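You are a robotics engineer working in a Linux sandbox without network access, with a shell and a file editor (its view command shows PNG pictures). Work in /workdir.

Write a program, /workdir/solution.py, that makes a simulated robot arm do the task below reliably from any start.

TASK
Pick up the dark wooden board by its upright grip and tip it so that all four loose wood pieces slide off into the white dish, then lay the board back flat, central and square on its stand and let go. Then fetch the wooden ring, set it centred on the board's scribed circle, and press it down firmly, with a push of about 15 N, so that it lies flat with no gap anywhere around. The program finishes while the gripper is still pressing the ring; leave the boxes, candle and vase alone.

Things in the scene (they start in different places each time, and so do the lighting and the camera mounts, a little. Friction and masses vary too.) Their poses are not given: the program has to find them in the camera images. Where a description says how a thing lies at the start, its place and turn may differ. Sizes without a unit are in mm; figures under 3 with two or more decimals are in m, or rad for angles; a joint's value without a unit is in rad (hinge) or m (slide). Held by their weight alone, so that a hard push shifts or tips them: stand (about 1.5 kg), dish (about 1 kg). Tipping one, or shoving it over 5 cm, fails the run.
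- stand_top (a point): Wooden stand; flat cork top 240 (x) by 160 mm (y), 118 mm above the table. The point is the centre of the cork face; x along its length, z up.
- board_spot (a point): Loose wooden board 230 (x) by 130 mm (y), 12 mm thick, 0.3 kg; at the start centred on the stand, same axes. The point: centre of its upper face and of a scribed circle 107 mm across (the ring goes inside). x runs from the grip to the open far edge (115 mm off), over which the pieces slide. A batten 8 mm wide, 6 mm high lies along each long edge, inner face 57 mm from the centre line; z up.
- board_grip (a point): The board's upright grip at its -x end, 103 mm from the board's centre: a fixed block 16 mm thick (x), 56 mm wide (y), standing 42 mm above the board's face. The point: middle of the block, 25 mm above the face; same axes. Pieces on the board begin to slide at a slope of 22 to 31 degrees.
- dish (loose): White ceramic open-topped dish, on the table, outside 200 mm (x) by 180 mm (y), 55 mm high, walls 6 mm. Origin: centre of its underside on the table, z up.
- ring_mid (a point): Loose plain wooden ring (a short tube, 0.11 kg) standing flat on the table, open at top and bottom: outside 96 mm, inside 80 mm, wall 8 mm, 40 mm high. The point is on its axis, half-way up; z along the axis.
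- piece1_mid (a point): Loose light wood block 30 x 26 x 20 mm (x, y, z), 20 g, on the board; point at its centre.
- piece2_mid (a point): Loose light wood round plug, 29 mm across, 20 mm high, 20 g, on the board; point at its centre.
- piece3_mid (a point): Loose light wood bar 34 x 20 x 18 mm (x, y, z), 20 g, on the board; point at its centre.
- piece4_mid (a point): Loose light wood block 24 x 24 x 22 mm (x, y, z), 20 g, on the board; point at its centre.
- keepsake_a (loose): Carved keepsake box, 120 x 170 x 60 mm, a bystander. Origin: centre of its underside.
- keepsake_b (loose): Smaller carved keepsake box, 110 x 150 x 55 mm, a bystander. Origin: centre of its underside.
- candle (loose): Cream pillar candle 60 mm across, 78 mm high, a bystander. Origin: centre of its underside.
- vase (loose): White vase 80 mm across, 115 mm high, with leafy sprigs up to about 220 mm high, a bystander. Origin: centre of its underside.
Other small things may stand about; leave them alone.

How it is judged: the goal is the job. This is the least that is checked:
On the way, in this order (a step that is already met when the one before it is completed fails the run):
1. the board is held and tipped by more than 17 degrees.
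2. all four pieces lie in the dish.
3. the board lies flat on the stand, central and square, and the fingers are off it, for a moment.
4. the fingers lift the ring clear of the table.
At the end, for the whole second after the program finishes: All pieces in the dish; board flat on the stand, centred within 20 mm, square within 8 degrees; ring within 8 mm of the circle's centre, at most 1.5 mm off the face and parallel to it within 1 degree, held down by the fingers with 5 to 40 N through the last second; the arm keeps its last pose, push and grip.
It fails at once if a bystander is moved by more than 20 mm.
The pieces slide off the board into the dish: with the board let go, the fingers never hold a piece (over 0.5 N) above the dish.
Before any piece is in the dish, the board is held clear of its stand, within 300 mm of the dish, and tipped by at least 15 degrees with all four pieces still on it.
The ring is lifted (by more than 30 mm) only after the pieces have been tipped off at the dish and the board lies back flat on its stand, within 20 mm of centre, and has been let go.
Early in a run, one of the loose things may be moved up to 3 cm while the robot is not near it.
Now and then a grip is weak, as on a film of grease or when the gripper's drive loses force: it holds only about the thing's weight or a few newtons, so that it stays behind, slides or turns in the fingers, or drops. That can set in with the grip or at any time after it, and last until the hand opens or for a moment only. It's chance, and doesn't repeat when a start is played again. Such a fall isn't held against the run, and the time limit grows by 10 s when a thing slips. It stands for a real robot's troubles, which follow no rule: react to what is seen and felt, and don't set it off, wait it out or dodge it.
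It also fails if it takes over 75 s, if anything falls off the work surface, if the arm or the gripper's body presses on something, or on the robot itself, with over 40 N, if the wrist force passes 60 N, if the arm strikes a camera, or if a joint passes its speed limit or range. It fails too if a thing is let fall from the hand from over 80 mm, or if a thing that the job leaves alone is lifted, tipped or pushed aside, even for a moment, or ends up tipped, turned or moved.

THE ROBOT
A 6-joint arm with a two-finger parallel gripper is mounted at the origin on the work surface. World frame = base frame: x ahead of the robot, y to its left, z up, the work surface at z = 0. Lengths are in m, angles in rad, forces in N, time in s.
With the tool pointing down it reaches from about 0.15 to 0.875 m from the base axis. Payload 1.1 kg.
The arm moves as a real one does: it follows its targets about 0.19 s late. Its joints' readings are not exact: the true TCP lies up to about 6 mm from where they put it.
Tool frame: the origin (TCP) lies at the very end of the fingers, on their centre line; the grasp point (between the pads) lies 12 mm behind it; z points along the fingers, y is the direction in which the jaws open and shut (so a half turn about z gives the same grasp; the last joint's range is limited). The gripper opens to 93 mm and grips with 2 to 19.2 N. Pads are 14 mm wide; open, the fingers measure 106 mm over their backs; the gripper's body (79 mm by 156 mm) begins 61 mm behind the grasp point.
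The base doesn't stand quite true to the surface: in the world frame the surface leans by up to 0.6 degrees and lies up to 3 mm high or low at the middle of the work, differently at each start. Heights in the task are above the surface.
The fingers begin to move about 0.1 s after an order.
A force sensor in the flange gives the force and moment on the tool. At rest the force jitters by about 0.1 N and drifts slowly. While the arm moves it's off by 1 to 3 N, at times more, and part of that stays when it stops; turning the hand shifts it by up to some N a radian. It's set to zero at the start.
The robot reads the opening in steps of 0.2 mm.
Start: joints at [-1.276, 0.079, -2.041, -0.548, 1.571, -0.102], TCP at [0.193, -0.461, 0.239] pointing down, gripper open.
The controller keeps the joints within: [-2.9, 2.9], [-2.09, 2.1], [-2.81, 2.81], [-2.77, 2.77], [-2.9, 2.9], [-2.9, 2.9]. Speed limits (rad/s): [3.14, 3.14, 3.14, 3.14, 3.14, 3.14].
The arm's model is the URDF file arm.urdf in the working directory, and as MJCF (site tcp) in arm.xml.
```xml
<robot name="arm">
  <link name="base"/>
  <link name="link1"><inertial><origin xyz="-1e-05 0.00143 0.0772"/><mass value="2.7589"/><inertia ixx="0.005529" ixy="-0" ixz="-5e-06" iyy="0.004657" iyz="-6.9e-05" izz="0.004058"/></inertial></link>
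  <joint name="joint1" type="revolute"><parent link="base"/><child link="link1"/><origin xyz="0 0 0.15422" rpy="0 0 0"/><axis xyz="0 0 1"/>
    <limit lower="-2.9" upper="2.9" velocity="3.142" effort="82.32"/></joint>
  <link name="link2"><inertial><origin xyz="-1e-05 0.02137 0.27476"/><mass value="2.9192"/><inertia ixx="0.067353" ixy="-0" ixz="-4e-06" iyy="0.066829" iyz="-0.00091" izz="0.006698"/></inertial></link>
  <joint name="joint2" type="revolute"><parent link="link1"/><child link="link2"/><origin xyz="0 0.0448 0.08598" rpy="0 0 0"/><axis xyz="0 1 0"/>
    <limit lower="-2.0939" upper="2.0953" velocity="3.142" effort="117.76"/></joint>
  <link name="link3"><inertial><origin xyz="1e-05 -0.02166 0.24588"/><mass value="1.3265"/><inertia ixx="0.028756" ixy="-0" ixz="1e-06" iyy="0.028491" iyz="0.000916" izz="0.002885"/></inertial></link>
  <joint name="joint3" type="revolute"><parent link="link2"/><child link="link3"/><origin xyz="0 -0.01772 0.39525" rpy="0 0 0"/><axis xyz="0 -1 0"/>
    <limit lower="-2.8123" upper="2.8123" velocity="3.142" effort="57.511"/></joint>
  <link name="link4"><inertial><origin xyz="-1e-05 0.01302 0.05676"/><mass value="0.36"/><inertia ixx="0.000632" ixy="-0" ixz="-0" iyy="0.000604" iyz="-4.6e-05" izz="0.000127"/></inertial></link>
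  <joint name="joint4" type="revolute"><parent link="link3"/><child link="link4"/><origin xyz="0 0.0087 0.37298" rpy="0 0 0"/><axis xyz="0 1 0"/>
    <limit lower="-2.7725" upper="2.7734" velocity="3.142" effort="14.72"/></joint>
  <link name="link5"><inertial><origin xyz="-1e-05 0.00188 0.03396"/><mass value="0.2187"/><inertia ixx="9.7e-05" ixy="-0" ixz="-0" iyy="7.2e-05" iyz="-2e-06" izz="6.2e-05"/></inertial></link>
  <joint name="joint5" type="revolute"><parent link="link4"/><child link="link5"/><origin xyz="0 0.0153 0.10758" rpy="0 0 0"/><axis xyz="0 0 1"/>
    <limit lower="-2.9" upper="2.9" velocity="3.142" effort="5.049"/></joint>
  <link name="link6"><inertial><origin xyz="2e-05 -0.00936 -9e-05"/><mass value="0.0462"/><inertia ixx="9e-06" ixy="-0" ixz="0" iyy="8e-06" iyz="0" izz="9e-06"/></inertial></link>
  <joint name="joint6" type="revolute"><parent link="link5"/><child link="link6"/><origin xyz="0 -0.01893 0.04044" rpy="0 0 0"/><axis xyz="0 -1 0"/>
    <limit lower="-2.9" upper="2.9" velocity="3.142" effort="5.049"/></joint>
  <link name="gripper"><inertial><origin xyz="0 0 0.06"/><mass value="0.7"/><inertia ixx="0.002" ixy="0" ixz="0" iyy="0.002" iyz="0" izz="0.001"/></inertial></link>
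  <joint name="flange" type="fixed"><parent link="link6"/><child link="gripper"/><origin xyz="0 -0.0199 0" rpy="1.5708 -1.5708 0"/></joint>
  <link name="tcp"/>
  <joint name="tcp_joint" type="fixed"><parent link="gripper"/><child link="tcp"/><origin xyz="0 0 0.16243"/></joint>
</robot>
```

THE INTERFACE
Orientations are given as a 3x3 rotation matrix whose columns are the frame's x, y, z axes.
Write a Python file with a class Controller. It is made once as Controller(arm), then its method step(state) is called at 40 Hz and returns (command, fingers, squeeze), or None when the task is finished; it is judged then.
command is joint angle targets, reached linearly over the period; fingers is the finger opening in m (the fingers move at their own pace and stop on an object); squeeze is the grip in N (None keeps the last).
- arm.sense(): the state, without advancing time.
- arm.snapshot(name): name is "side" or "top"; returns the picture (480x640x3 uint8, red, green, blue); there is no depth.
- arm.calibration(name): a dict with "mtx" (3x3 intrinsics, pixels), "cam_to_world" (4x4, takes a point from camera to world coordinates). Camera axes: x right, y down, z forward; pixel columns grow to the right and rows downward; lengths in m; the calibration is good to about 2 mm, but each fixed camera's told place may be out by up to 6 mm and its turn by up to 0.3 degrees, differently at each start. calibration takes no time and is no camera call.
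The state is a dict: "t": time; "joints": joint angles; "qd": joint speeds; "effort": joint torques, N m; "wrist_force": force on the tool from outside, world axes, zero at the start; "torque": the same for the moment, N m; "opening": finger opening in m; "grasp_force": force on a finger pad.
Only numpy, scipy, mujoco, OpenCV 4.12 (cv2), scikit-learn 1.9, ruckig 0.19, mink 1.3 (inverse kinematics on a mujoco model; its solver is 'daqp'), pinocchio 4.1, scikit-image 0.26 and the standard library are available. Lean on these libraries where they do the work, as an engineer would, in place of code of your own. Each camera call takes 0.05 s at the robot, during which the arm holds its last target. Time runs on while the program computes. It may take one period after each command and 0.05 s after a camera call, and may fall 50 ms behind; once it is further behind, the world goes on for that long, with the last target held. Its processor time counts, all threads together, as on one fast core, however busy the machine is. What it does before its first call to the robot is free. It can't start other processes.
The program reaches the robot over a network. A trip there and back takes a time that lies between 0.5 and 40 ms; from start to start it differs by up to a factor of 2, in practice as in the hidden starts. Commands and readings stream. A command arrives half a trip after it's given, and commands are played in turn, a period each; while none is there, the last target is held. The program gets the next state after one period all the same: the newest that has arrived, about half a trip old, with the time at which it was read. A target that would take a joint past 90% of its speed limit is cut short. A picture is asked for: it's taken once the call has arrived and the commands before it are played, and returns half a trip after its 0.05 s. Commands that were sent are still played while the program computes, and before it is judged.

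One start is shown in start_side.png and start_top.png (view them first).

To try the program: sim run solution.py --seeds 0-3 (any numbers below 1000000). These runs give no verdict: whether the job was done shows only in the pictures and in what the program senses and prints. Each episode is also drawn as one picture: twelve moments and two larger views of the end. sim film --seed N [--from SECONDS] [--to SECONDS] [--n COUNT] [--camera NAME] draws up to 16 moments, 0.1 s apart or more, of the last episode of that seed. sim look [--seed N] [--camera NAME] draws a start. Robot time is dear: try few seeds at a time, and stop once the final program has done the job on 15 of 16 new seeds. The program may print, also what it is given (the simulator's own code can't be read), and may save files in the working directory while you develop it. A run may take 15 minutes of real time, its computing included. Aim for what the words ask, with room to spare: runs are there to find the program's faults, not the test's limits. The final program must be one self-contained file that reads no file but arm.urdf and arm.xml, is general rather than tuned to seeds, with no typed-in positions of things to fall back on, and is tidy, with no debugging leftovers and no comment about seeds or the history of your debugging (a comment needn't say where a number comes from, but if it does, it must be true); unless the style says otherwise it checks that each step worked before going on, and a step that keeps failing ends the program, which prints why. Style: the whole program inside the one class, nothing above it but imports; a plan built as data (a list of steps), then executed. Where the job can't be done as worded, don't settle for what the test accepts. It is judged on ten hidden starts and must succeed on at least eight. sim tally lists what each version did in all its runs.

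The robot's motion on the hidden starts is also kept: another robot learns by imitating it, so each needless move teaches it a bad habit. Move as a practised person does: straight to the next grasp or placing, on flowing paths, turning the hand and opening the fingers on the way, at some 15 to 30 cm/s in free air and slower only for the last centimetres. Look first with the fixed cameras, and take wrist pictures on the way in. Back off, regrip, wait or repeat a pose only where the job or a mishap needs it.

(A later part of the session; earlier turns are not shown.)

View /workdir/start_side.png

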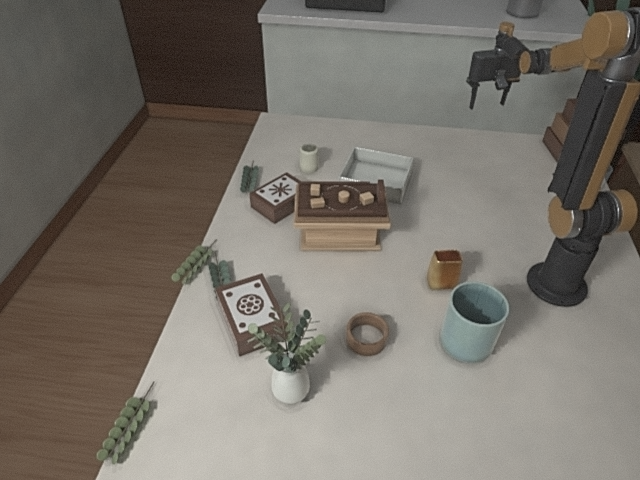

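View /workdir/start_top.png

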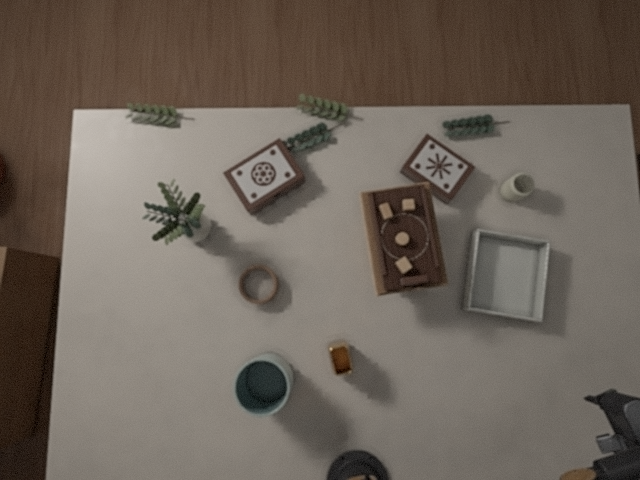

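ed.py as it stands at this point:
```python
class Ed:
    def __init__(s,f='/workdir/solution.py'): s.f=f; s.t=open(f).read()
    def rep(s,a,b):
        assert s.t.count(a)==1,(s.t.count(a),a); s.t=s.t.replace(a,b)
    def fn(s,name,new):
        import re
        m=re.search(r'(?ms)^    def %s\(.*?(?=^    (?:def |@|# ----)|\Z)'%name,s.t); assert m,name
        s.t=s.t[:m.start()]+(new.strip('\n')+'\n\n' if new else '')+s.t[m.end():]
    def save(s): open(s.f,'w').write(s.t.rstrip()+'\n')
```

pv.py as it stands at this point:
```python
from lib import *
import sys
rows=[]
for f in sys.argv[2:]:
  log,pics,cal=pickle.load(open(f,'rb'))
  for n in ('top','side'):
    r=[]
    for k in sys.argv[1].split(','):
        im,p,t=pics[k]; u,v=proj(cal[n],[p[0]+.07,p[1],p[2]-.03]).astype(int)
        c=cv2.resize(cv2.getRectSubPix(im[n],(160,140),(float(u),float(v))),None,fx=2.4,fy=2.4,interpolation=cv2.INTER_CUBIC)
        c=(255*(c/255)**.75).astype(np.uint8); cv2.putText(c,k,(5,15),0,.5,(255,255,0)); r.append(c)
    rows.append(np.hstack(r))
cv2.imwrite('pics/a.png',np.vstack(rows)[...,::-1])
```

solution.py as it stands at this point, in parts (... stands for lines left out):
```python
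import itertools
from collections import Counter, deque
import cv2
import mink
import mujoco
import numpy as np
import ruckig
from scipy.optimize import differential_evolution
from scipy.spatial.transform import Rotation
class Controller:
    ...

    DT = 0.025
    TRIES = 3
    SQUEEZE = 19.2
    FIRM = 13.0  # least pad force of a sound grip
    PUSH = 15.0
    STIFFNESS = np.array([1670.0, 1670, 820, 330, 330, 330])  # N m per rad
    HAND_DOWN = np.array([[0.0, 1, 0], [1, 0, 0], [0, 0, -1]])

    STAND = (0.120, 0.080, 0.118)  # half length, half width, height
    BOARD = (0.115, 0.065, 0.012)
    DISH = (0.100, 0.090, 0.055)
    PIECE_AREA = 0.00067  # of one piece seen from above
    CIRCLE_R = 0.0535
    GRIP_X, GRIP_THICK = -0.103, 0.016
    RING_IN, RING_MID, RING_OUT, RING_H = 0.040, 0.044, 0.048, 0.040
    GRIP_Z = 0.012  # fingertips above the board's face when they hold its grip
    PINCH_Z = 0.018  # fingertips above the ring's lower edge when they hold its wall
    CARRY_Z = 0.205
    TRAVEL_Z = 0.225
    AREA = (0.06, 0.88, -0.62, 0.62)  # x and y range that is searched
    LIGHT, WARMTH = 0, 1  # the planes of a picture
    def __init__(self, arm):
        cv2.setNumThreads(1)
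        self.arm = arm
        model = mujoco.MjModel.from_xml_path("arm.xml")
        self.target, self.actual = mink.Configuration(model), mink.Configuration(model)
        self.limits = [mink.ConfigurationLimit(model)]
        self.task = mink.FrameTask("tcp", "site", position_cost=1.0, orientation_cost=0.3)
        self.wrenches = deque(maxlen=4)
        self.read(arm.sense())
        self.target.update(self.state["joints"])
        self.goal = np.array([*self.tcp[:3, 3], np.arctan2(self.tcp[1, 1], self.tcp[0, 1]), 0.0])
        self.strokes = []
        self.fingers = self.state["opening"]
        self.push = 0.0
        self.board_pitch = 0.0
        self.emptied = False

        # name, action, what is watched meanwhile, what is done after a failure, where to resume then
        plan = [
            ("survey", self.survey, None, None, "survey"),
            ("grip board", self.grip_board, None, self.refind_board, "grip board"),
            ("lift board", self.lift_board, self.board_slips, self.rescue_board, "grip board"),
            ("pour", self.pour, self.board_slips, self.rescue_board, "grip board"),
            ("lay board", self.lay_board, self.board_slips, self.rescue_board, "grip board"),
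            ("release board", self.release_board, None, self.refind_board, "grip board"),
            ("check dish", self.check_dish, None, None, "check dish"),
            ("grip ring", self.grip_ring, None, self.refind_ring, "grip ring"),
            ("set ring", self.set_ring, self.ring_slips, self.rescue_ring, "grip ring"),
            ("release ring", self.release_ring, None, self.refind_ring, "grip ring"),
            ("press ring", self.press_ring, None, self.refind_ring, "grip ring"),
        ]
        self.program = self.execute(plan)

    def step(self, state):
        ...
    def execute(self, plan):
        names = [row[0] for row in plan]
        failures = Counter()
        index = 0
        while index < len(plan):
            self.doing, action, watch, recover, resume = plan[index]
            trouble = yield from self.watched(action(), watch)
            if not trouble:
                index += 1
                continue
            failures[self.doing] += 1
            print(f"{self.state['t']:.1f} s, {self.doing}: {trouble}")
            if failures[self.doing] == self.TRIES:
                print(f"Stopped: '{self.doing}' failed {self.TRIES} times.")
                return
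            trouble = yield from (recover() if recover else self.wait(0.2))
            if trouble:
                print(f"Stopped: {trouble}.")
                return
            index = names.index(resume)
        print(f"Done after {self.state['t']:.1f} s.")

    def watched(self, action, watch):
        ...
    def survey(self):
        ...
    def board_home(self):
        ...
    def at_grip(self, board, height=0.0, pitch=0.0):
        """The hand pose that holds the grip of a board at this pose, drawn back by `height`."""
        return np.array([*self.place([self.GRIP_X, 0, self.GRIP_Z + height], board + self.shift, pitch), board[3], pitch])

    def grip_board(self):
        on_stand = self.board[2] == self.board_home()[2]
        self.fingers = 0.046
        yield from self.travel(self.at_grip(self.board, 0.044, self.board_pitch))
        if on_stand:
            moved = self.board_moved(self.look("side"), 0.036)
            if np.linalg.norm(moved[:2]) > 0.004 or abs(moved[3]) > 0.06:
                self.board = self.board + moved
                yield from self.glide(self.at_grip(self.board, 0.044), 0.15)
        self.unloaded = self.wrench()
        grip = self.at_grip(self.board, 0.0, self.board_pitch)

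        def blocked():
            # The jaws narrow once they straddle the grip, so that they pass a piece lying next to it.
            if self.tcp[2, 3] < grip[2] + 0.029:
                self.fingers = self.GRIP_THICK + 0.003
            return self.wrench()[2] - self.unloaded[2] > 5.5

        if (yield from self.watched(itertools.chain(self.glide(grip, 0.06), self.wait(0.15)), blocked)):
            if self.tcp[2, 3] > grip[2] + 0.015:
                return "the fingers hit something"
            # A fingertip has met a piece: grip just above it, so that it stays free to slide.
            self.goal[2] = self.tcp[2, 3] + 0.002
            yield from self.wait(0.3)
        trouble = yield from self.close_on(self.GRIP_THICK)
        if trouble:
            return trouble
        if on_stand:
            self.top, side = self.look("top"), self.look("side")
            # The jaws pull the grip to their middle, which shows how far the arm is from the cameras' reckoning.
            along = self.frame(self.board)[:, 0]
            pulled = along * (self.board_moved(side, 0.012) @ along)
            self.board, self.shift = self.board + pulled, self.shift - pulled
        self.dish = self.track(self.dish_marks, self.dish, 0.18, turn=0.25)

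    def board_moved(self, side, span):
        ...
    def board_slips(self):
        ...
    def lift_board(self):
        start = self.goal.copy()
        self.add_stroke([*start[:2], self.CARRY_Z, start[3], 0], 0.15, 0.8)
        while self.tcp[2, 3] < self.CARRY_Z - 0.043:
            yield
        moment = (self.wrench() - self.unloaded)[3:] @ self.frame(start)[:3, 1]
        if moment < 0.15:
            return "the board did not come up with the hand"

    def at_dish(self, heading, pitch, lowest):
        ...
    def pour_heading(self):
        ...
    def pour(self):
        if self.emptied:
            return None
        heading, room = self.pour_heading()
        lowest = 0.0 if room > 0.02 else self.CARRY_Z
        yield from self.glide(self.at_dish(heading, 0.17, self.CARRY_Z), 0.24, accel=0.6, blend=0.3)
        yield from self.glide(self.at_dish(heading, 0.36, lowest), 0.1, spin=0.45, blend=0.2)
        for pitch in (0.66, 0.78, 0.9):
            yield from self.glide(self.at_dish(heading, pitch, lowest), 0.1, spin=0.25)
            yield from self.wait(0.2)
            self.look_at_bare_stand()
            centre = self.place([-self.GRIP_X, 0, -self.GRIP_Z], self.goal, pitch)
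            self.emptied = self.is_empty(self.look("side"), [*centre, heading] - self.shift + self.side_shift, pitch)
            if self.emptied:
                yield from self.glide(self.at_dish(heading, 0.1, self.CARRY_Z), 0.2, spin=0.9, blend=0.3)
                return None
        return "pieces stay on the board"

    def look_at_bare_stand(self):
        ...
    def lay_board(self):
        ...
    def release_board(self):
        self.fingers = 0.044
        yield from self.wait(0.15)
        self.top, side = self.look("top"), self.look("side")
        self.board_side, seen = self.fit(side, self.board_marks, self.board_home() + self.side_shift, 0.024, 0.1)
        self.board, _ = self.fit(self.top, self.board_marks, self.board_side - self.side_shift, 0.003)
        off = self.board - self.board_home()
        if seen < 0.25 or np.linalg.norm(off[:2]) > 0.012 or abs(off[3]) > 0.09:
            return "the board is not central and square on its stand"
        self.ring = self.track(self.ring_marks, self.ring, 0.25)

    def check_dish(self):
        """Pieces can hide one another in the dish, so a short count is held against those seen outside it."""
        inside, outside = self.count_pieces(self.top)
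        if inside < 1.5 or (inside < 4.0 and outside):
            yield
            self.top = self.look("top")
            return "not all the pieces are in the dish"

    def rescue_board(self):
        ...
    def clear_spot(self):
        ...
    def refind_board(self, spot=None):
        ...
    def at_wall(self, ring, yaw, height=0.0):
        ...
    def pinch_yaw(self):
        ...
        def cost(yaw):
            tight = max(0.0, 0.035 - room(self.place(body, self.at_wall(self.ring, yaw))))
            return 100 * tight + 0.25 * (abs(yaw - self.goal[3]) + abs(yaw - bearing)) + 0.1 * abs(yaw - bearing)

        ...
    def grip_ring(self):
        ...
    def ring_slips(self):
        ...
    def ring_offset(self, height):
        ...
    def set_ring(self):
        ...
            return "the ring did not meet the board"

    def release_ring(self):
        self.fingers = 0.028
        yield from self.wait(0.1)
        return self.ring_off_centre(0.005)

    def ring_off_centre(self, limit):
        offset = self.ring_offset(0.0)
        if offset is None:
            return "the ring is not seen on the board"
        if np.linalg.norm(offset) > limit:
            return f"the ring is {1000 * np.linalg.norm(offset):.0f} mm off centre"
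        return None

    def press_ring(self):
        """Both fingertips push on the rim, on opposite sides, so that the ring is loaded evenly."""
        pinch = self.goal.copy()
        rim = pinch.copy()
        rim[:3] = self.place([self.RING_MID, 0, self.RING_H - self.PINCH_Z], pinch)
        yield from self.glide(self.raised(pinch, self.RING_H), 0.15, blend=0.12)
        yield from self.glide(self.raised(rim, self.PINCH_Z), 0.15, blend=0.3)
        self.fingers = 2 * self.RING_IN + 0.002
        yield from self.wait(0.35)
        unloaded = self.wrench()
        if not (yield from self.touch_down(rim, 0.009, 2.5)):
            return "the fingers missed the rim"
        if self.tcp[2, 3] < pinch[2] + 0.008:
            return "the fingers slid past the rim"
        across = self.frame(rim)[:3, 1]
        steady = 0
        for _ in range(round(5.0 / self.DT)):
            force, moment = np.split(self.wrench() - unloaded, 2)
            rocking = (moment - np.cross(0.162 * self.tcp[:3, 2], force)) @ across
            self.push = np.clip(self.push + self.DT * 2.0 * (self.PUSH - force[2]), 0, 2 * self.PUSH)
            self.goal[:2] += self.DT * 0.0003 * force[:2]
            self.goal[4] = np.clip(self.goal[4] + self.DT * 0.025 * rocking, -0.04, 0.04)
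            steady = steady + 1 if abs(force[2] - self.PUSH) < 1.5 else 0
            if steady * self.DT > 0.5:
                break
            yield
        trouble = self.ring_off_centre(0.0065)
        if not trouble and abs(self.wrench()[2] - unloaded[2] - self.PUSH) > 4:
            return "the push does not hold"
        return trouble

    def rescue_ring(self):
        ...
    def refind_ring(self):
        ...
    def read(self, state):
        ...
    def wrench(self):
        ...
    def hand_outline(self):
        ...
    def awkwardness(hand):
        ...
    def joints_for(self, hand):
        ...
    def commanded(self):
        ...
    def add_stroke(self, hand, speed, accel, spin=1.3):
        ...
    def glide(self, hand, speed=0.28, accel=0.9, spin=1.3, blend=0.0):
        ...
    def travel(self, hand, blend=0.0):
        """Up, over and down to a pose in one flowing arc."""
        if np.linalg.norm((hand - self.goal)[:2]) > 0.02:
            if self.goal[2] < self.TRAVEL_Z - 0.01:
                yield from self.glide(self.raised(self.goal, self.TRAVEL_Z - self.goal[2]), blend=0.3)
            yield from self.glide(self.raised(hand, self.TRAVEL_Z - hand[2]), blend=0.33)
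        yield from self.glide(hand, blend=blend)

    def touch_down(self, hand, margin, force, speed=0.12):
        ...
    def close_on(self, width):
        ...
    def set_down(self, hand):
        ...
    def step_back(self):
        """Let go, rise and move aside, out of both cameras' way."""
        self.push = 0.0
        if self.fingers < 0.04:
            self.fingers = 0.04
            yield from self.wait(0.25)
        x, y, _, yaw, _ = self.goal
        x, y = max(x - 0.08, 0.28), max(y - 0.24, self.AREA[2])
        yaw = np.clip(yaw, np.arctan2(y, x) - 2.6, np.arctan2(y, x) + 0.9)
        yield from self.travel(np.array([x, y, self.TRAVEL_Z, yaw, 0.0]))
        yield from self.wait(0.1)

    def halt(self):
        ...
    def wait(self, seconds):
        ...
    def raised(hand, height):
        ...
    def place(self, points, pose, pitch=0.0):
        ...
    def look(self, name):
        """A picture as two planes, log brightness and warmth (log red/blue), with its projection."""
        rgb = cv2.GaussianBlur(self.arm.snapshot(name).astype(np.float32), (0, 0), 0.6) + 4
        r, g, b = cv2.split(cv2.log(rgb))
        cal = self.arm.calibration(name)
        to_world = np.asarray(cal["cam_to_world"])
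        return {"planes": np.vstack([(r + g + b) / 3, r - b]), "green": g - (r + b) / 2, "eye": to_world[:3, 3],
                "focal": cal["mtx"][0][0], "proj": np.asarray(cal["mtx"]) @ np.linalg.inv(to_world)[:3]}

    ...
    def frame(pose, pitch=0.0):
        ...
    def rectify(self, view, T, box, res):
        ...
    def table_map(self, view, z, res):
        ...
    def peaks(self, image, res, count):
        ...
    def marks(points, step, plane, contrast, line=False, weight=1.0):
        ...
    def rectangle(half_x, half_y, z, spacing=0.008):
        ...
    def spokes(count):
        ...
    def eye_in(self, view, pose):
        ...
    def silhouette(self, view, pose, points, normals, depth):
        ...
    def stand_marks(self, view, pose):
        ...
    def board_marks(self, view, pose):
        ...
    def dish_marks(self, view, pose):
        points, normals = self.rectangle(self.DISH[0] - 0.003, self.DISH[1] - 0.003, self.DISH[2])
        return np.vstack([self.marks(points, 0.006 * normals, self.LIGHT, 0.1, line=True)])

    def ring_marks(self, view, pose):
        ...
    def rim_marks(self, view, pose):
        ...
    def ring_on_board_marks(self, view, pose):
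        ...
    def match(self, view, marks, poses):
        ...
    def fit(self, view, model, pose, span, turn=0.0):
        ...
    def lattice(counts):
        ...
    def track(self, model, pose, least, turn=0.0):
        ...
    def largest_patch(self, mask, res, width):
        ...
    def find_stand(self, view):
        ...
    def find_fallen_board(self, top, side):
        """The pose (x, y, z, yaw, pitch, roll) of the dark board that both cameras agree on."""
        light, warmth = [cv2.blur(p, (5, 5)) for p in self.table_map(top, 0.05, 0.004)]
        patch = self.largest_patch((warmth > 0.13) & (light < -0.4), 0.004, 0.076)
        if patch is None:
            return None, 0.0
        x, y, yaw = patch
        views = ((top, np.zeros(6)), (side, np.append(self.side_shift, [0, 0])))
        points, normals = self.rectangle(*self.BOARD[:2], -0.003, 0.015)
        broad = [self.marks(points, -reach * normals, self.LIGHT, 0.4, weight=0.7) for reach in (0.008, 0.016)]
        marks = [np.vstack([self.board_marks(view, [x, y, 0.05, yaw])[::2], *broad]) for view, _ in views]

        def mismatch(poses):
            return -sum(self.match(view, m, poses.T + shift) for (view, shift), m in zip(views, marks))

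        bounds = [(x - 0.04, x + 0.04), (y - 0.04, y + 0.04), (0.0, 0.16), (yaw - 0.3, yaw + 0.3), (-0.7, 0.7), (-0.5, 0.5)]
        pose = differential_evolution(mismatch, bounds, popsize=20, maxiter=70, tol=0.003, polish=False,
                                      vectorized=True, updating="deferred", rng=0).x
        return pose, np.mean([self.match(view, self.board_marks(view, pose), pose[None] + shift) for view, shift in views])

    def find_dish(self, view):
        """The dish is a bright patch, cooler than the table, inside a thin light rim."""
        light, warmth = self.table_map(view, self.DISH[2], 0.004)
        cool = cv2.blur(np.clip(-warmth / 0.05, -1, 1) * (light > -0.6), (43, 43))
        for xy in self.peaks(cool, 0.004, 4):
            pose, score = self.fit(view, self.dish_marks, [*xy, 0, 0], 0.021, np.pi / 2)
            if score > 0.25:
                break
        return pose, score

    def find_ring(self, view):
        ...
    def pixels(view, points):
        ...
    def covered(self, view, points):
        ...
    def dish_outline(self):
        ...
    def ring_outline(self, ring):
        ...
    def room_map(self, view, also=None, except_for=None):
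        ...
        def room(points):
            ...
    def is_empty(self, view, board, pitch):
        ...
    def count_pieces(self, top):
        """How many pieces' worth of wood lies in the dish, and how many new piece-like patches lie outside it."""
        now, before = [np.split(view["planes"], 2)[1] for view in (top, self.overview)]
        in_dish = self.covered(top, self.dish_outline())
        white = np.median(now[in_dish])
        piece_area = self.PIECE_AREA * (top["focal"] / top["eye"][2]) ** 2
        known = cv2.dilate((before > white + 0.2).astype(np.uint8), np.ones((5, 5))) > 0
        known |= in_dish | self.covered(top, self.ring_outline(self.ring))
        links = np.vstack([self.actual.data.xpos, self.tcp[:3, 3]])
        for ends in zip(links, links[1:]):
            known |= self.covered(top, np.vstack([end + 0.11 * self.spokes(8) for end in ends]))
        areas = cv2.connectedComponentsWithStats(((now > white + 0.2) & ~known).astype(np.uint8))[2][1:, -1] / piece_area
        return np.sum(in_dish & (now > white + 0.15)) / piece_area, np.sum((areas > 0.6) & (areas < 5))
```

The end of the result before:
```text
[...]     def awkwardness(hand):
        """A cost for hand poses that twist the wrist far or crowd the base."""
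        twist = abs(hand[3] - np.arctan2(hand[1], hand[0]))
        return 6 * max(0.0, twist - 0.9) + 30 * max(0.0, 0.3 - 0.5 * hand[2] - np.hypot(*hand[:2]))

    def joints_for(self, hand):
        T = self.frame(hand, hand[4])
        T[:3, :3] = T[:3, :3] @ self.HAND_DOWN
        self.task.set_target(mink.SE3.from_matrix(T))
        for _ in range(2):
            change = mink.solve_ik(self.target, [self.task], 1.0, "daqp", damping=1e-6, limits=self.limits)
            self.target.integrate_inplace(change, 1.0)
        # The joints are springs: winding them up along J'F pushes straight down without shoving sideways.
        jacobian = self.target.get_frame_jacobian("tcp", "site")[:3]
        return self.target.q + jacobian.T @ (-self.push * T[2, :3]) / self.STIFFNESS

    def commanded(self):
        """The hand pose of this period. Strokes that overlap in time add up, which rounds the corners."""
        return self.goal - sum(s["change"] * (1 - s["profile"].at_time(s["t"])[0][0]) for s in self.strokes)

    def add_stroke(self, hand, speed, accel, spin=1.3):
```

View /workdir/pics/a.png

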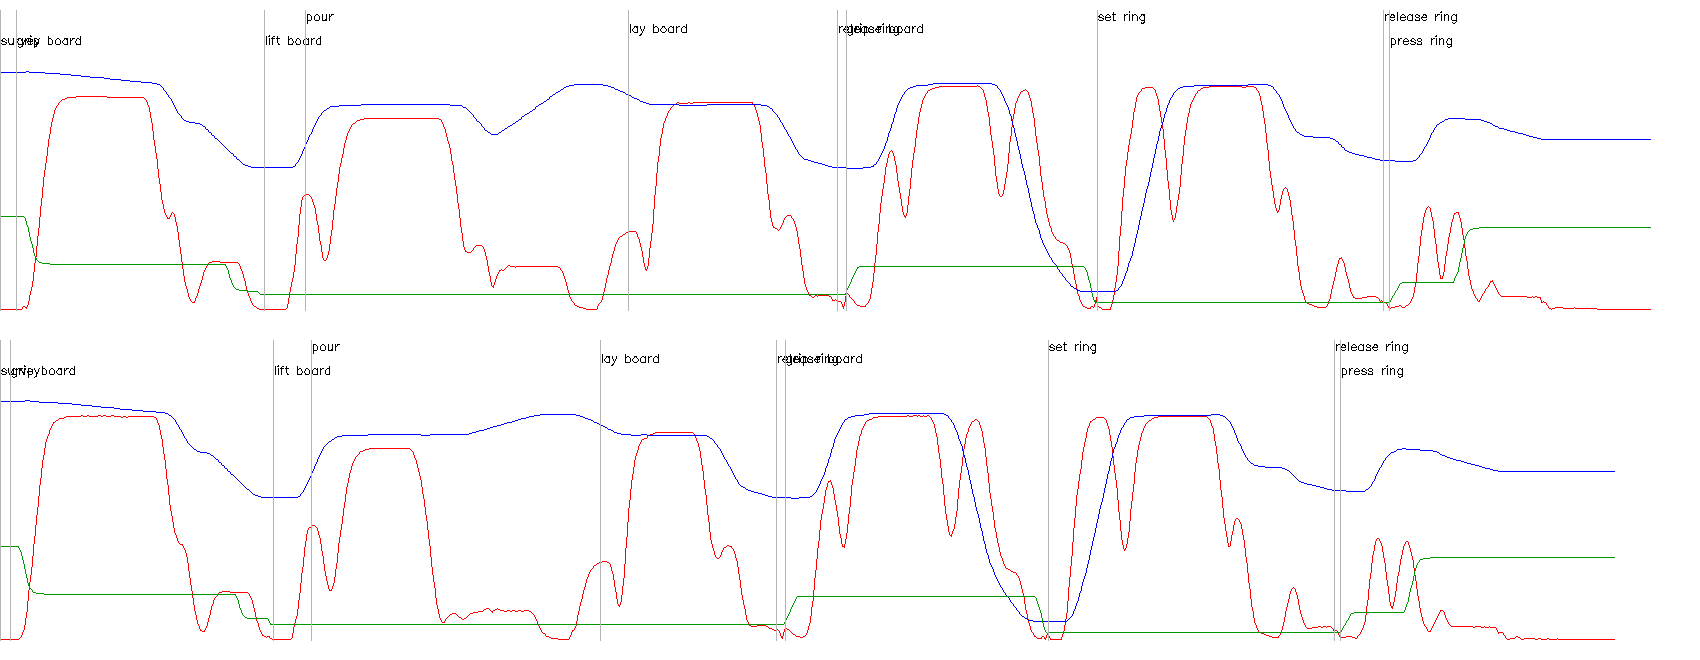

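```bash
cd /workdir; python - <<'E'
from ed import *
e=Ed()
e.rep("self.TRAVEL_Z - self.goal[2]), blend=0.3)","self.TRAVEL_Z - self.goal[2]), blend=0.42)")
e.rep("self.TRAVEL_Z - hand[2]), blend=0.33)","self.TRAVEL_Z - hand[2]), blend=0.42)")
e.rep("0.2, spin=0.9, blend=0.3)","0.2, spin=0.9, blend=0.42)")
e.rep("start[3], 0], 0.15, 0.8)","start[3], 0], 0.12 if start[2] > self.STAND[2] else 0.2, 0.8)")
e.rep("self.raised(pinch, self.RING_H), 0.15, blend=0.12)","self.raised(pinch, self.RING_H), 0.15, blend=0.22)")
e.rep("on_stand = self.board[2] == self.board_home()[2]","on_stand = abs(self.board[2] - self.board_home()[2]) < 0.001")
e.rep("pinch[2] + 0.008:","pinch[2] + 0.004:")
e.rep("np.cross(0.162 * self.tcp","np.cross(self.HAND_LENGTH * self.tcp")
e.rep("    HAND_DOWN =","    HAND_LENGTH = 0.162  # force sensor to TCP\n    HAND_DOWN =")
e.rep('''        self.push = 0.0
        self.board_pitch = 0.0
        self.emptied = False
''','''        self.push = 0.0
        self.held_width = self.held_at = self.unloaded = None
        self.overview = self.top = None  # the first and the latest top picture
        self.stand = self.board = self.dish = self.ring = self.first_ring = None
        self.board_side = None  # the laid board as the side camera sees it
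        self.shift = self.side_shift = None  # from the top camera's coordinates to the arm's and the side camera's
        self.board_pitch = 0.0
        self.emptied = False
        self.doing = None
''')
e.rep('''        return np.array([*self.place([self.GRIP_X, 0, self.GRIP_Z + height], board + self.shift, pitch), board[3], pitch])''','''        point = self.place([self.GRIP_X, 0, self.GRIP_Z + height], board + self.shift, pitch)
        return np.array([*point, board[3], pitch])''')
e.fn('at_wall','''
    def at_wall(self, ring, yaw):
        """The hand pose that pinches the wall of a ring lying ahead of it."""
        point = self.place([-self.RING_MID, 0, self.PINCH_Z], [*(ring + self.shift)[:3], yaw])
        return np.array([*point, yaw, 0.0])
''')
e.rep("0.25 * (abs(yaw - self.goal[3]) + abs(yaw - bearing)) + 0.1 * abs(yaw - bearing)","0.25 * abs(yaw - self.goal[3]) + 0.35 * abs(yaw - bearing)")
e.rep('''        """Pieces can hide one another in the dish, so a short count is held against those seen outside it."""
        inside, outside = self.count_pieces(self.top)
        if inside < 1.5 or (inside < 4.0 and outside):
            yield
            self.top = self.look("top")
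            return "not all the pieces are in the dish"
''','''        """Pieces can hide one another in the dish, so a slightly short count fails only if one is seen outside."""
        inside, outside = self.count_pieces(self.top)
        if inside < 1.5 or (inside < 4.0 and outside):
            return "not all the pieces are in the dish"
        yield

    def look_again(self):
        yield from self.wait(0.2)
        self.top = self.look("top")
''')
e.rep('''self.survey, None, None,''','''self.survey, None, self.look_again,''')
e.rep('''self.check_dish, None, None,''','''self.check_dish, None, self.look_again,''')
e.rep("yield from (recover() if recover else self.wait(0.2))","yield from recover()")
e.rep('''        if not trouble and abs(self.wrench()[2] - unloaded[2] - self.PUSH) > 4:
            return "the push does not hold"
        return trouble
''','''        if trouble:
            return trouble
        if abs(force[2] - self.PUSH) > 4:
            return "the push does not hold"
        print(f"The push is {force[2]:.1f} N, {1000 * abs(rocking) / force[2]:.0f} mm from the middle of the jaws.")
        return None
''')
e.fn('ring_off_centre','''
    def ring_off_centre(self, limit):
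        offset = self.ring_offset(0.0)
        if offset is None:
            return "the ring is not seen on the board"
        print(f"The ring lies {1000 * np.linalg.norm(offset):.1f} mm from the circle's centre.")
        return "the ring is off centre" if np.linalg.norm(offset) > limit else None
''')
e.rep('''        self.ring = self.track(self.ring_marks''','''        print(f"The board lies {1000 * np.linalg.norm(off[:2]):.1f} mm and {np.degrees(abs(off[3])):.1f} degrees off.")
        self.ring = self.track(self.ring_marks''')
e.rep('''            rocking = (moment''','''            # Raise the push, give way sideways, and rock the hand until both fingertips carry the same load.
            rocking = (moment''')
e.rep('''        return {"planes": np.vstack([(r + g + b) / 3, r - b]), "green": g - (r + b) / 2, "eye": to_world[:3, 3],
                "focal": cal["mtx"][0][0], "proj": np.asarray(cal["mtx"]) @ np.linalg.inv(to_world)[:3]}''','''        return {"planes": np.vstack([(r + g + b) / 3, r - b]), "green": g - (r + b) / 2,
                "eye": to_world[:3, 3], "focal": cal["mtx"][0][0],
                "proj": np.asarray(cal["mtx"]) @ np.linalg.inv(to_world)[:3]}''')
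e.rep('''(0.0, 0.16), (yaw - 0.3''','''(0.0, 0.16),
                  (yaw - 0.3''')
e.rep('''        return pose, np.mean([self.match(view, self.board_marks(view, pose), pose[None] + shift) for view, shift in views])''','''        scores = [self.match(view, self.board_marks(view, pose), pose[None] + shift) for view, shift in views]
        return pose, np.mean(scores)''')
e.rep('''        areas = cv2.connectedComponentsWithStats(((now > white + 0.2) & ~known).astype(np.uint8))[2][1:, -1] / piece_area''','''        fresh = ((now > white + 0.2) & ~known).astype(np.uint8)
        areas = cv2.connectedComponentsWithStats(fresh)[2][1:, cv2.CC_STAT_AREA] / piece_area''')
e.rep('''        for xy in self.peaks(cool, 0.004, 4):
            pose, score = self.fit(view, self.dish_marks, [*xy, 0, 0], 0.021, np.pi / 2)
            if score > 0.25:
                break
        return pose, score''','''        fits = []
        for xy in self.peaks(cool, 0.004, 4):
            fits.append(self.fit(view, self.dish_marks, [*xy, 0, 0], 0.021, np.pi / 2))
            if fits[-1][1] > 0.25:
                break
        return max(fits, key=lambda found: found[1])''')
e.rep("np.vstack([self.marks(points, 0.006 * normals, self.LIGHT, 0.1, line=True)])","self.marks(points, 0.006 * normals, self.LIGHT, 0.1, line=True)")
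e.save()
E
awk 'length>120{print FILENAME": "FNR}' solution.py; grep -n "dbg" solution.py; wc -l solution.py
cat > sheet.py <<'E'
import cv2,glob,sys,os,numpy as np
T=[]
for s in range(int(sys.argv[1]),int(sys.argv[2])+1):
    im=cv2.imread(max(glob.glob(f'pics/film_*_{s}.png'),key=os.path.getmtime))
    a=im[675+110:675+400,110:530]; b=im[675+120:675+410,600+180:600+480]
    t=cv2.resize(np.hstack([a,b]),None,fx=1.35,fy=1.35,interpolation=cv2.INTER_CUBIC); t=(255*(t/255)**.8).astype(np.uint8); cv2.putText(t,str(s),(5,22),0,.8,(0,255,255),2); T.append(t)
if len(T)%2: T.append(T[0]*0)
cv2.imwrite('pics/a.png',np.vstack([np.hstack(T[i:i+2]) for i in range(0,len(T),2)]))
E
sim run solution.py --seeds 100-107 | grep -v drawn | sed 's/peaks (.*): //' | grep -v printed; python sheet.py 100 107
```

View /workdir/pics/a.png

```text
solution.py: 546
860 solution.py
seed 100: ran (27.12 s, 0.08 s of it while the program computed)
  {'wrist_N': 15.64, 'joint_speed': 0.36}
    The board lies 1.7 mm and 0.9 degrees off.
    The ring lies 1.4 mm from the circle's centre.
    The ring lies 1.9 mm from the circle's centre.
    The push is 14.6 N, 10 mm from the middle of the jaws.
    Done after 25.7 s.
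seed 101: ran (27.4 s, 0.08 s of it while the program computed)
  {'wrist_N': 17.52, 'joint_speed': 0.34}
    The board lies 2.9 mm and 1.7 degrees off.
    The ring lies 1.4 mm from the circle's centre.
    The ring lies 2.9 mm from the circle's centre.
    The push is 13.7 N, 6 mm from the middle of the jaws.
    Done after 25.9 s.
seed 102: ran (27.43 s, 0.07 s of it while the program computed)
  {'wrist_N': 16.13, 'joint_speed': 0.57}
    The board lies 1.9 mm and 0.5 degrees off.
    The ring lies 1.1 mm from the circle's centre.
    The ring lies 1.4 mm from the circle's centre.
    The push is 15.9 N, 2 mm from the middle of the jaws.
    Done after 26.0 s.
seed 103: ran (28.88 s, 0.09 s of it while the program computed)
  {'wrist_N': 16.66, 'joint_speed': 0.3}
    The board lies 2.3 mm and 0.5 degrees off.
    The ring lies 2.2 mm from the circle's centre.
    The ring lies 2.9 mm from the circle's centre.
    The push is 14.6 N, 1 mm from the middle of the jaws.
    Done after 27.4 s.
seed 104: ran (26.05 s)
  {'wrist_N': 16.34, 'joint_speed': 0.3}
    The board lies 1.9 mm and 0.5 degrees off.
    The ring lies 1.1 mm from the circle's centre.
    The ring lies 1.4 mm from the circle's centre.
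    The push is 14.9 N, 5 mm from the middle of the jaws.
    Done after 24.6 s.
seed 105: ran (26.41 s)
  {'wrist_N': 14.93, 'joint_speed': 0.37}
    The board lies 1.5 mm and 1.6 degrees off.
    The ring lies 1.9 mm from the circle's centre.
    The ring lies 3.7 mm from the circle's centre.
    The push is 14.8 N, 4 mm from the middle of the jaws.
    Done after 24.9 s.
seed 106: ran (25.52 s)
  {'wrist_N': 14.45, 'joint_speed': 0.35}
    The board lies 2.4 mm and 1.4 degrees off.
    The ring lies 2.0 mm from the circle's centre.
    The ring lies 2.2 mm from the circle's centre.
    The push is 14.9 N, 4 mm from the middle of the jaws.
    Done after 24.1 s.
seed 107: ran (34.03 s, 0.08 s of it while the program computed)
  {'wrist_N': 14.43, 'joint_speed': 0.3}
    The board lies 2.2 mm and 0.7 degrees off.
    17.1 s, set ring: the ring slips
    The ring lies 3.0 mm from the circle's centre.
    The ring lies 1.6 mm from the circle's centre.
    The push is 14.7 N, 9 mm from the middle of the jaws.
    Done after 32.6 s.
8 run
```

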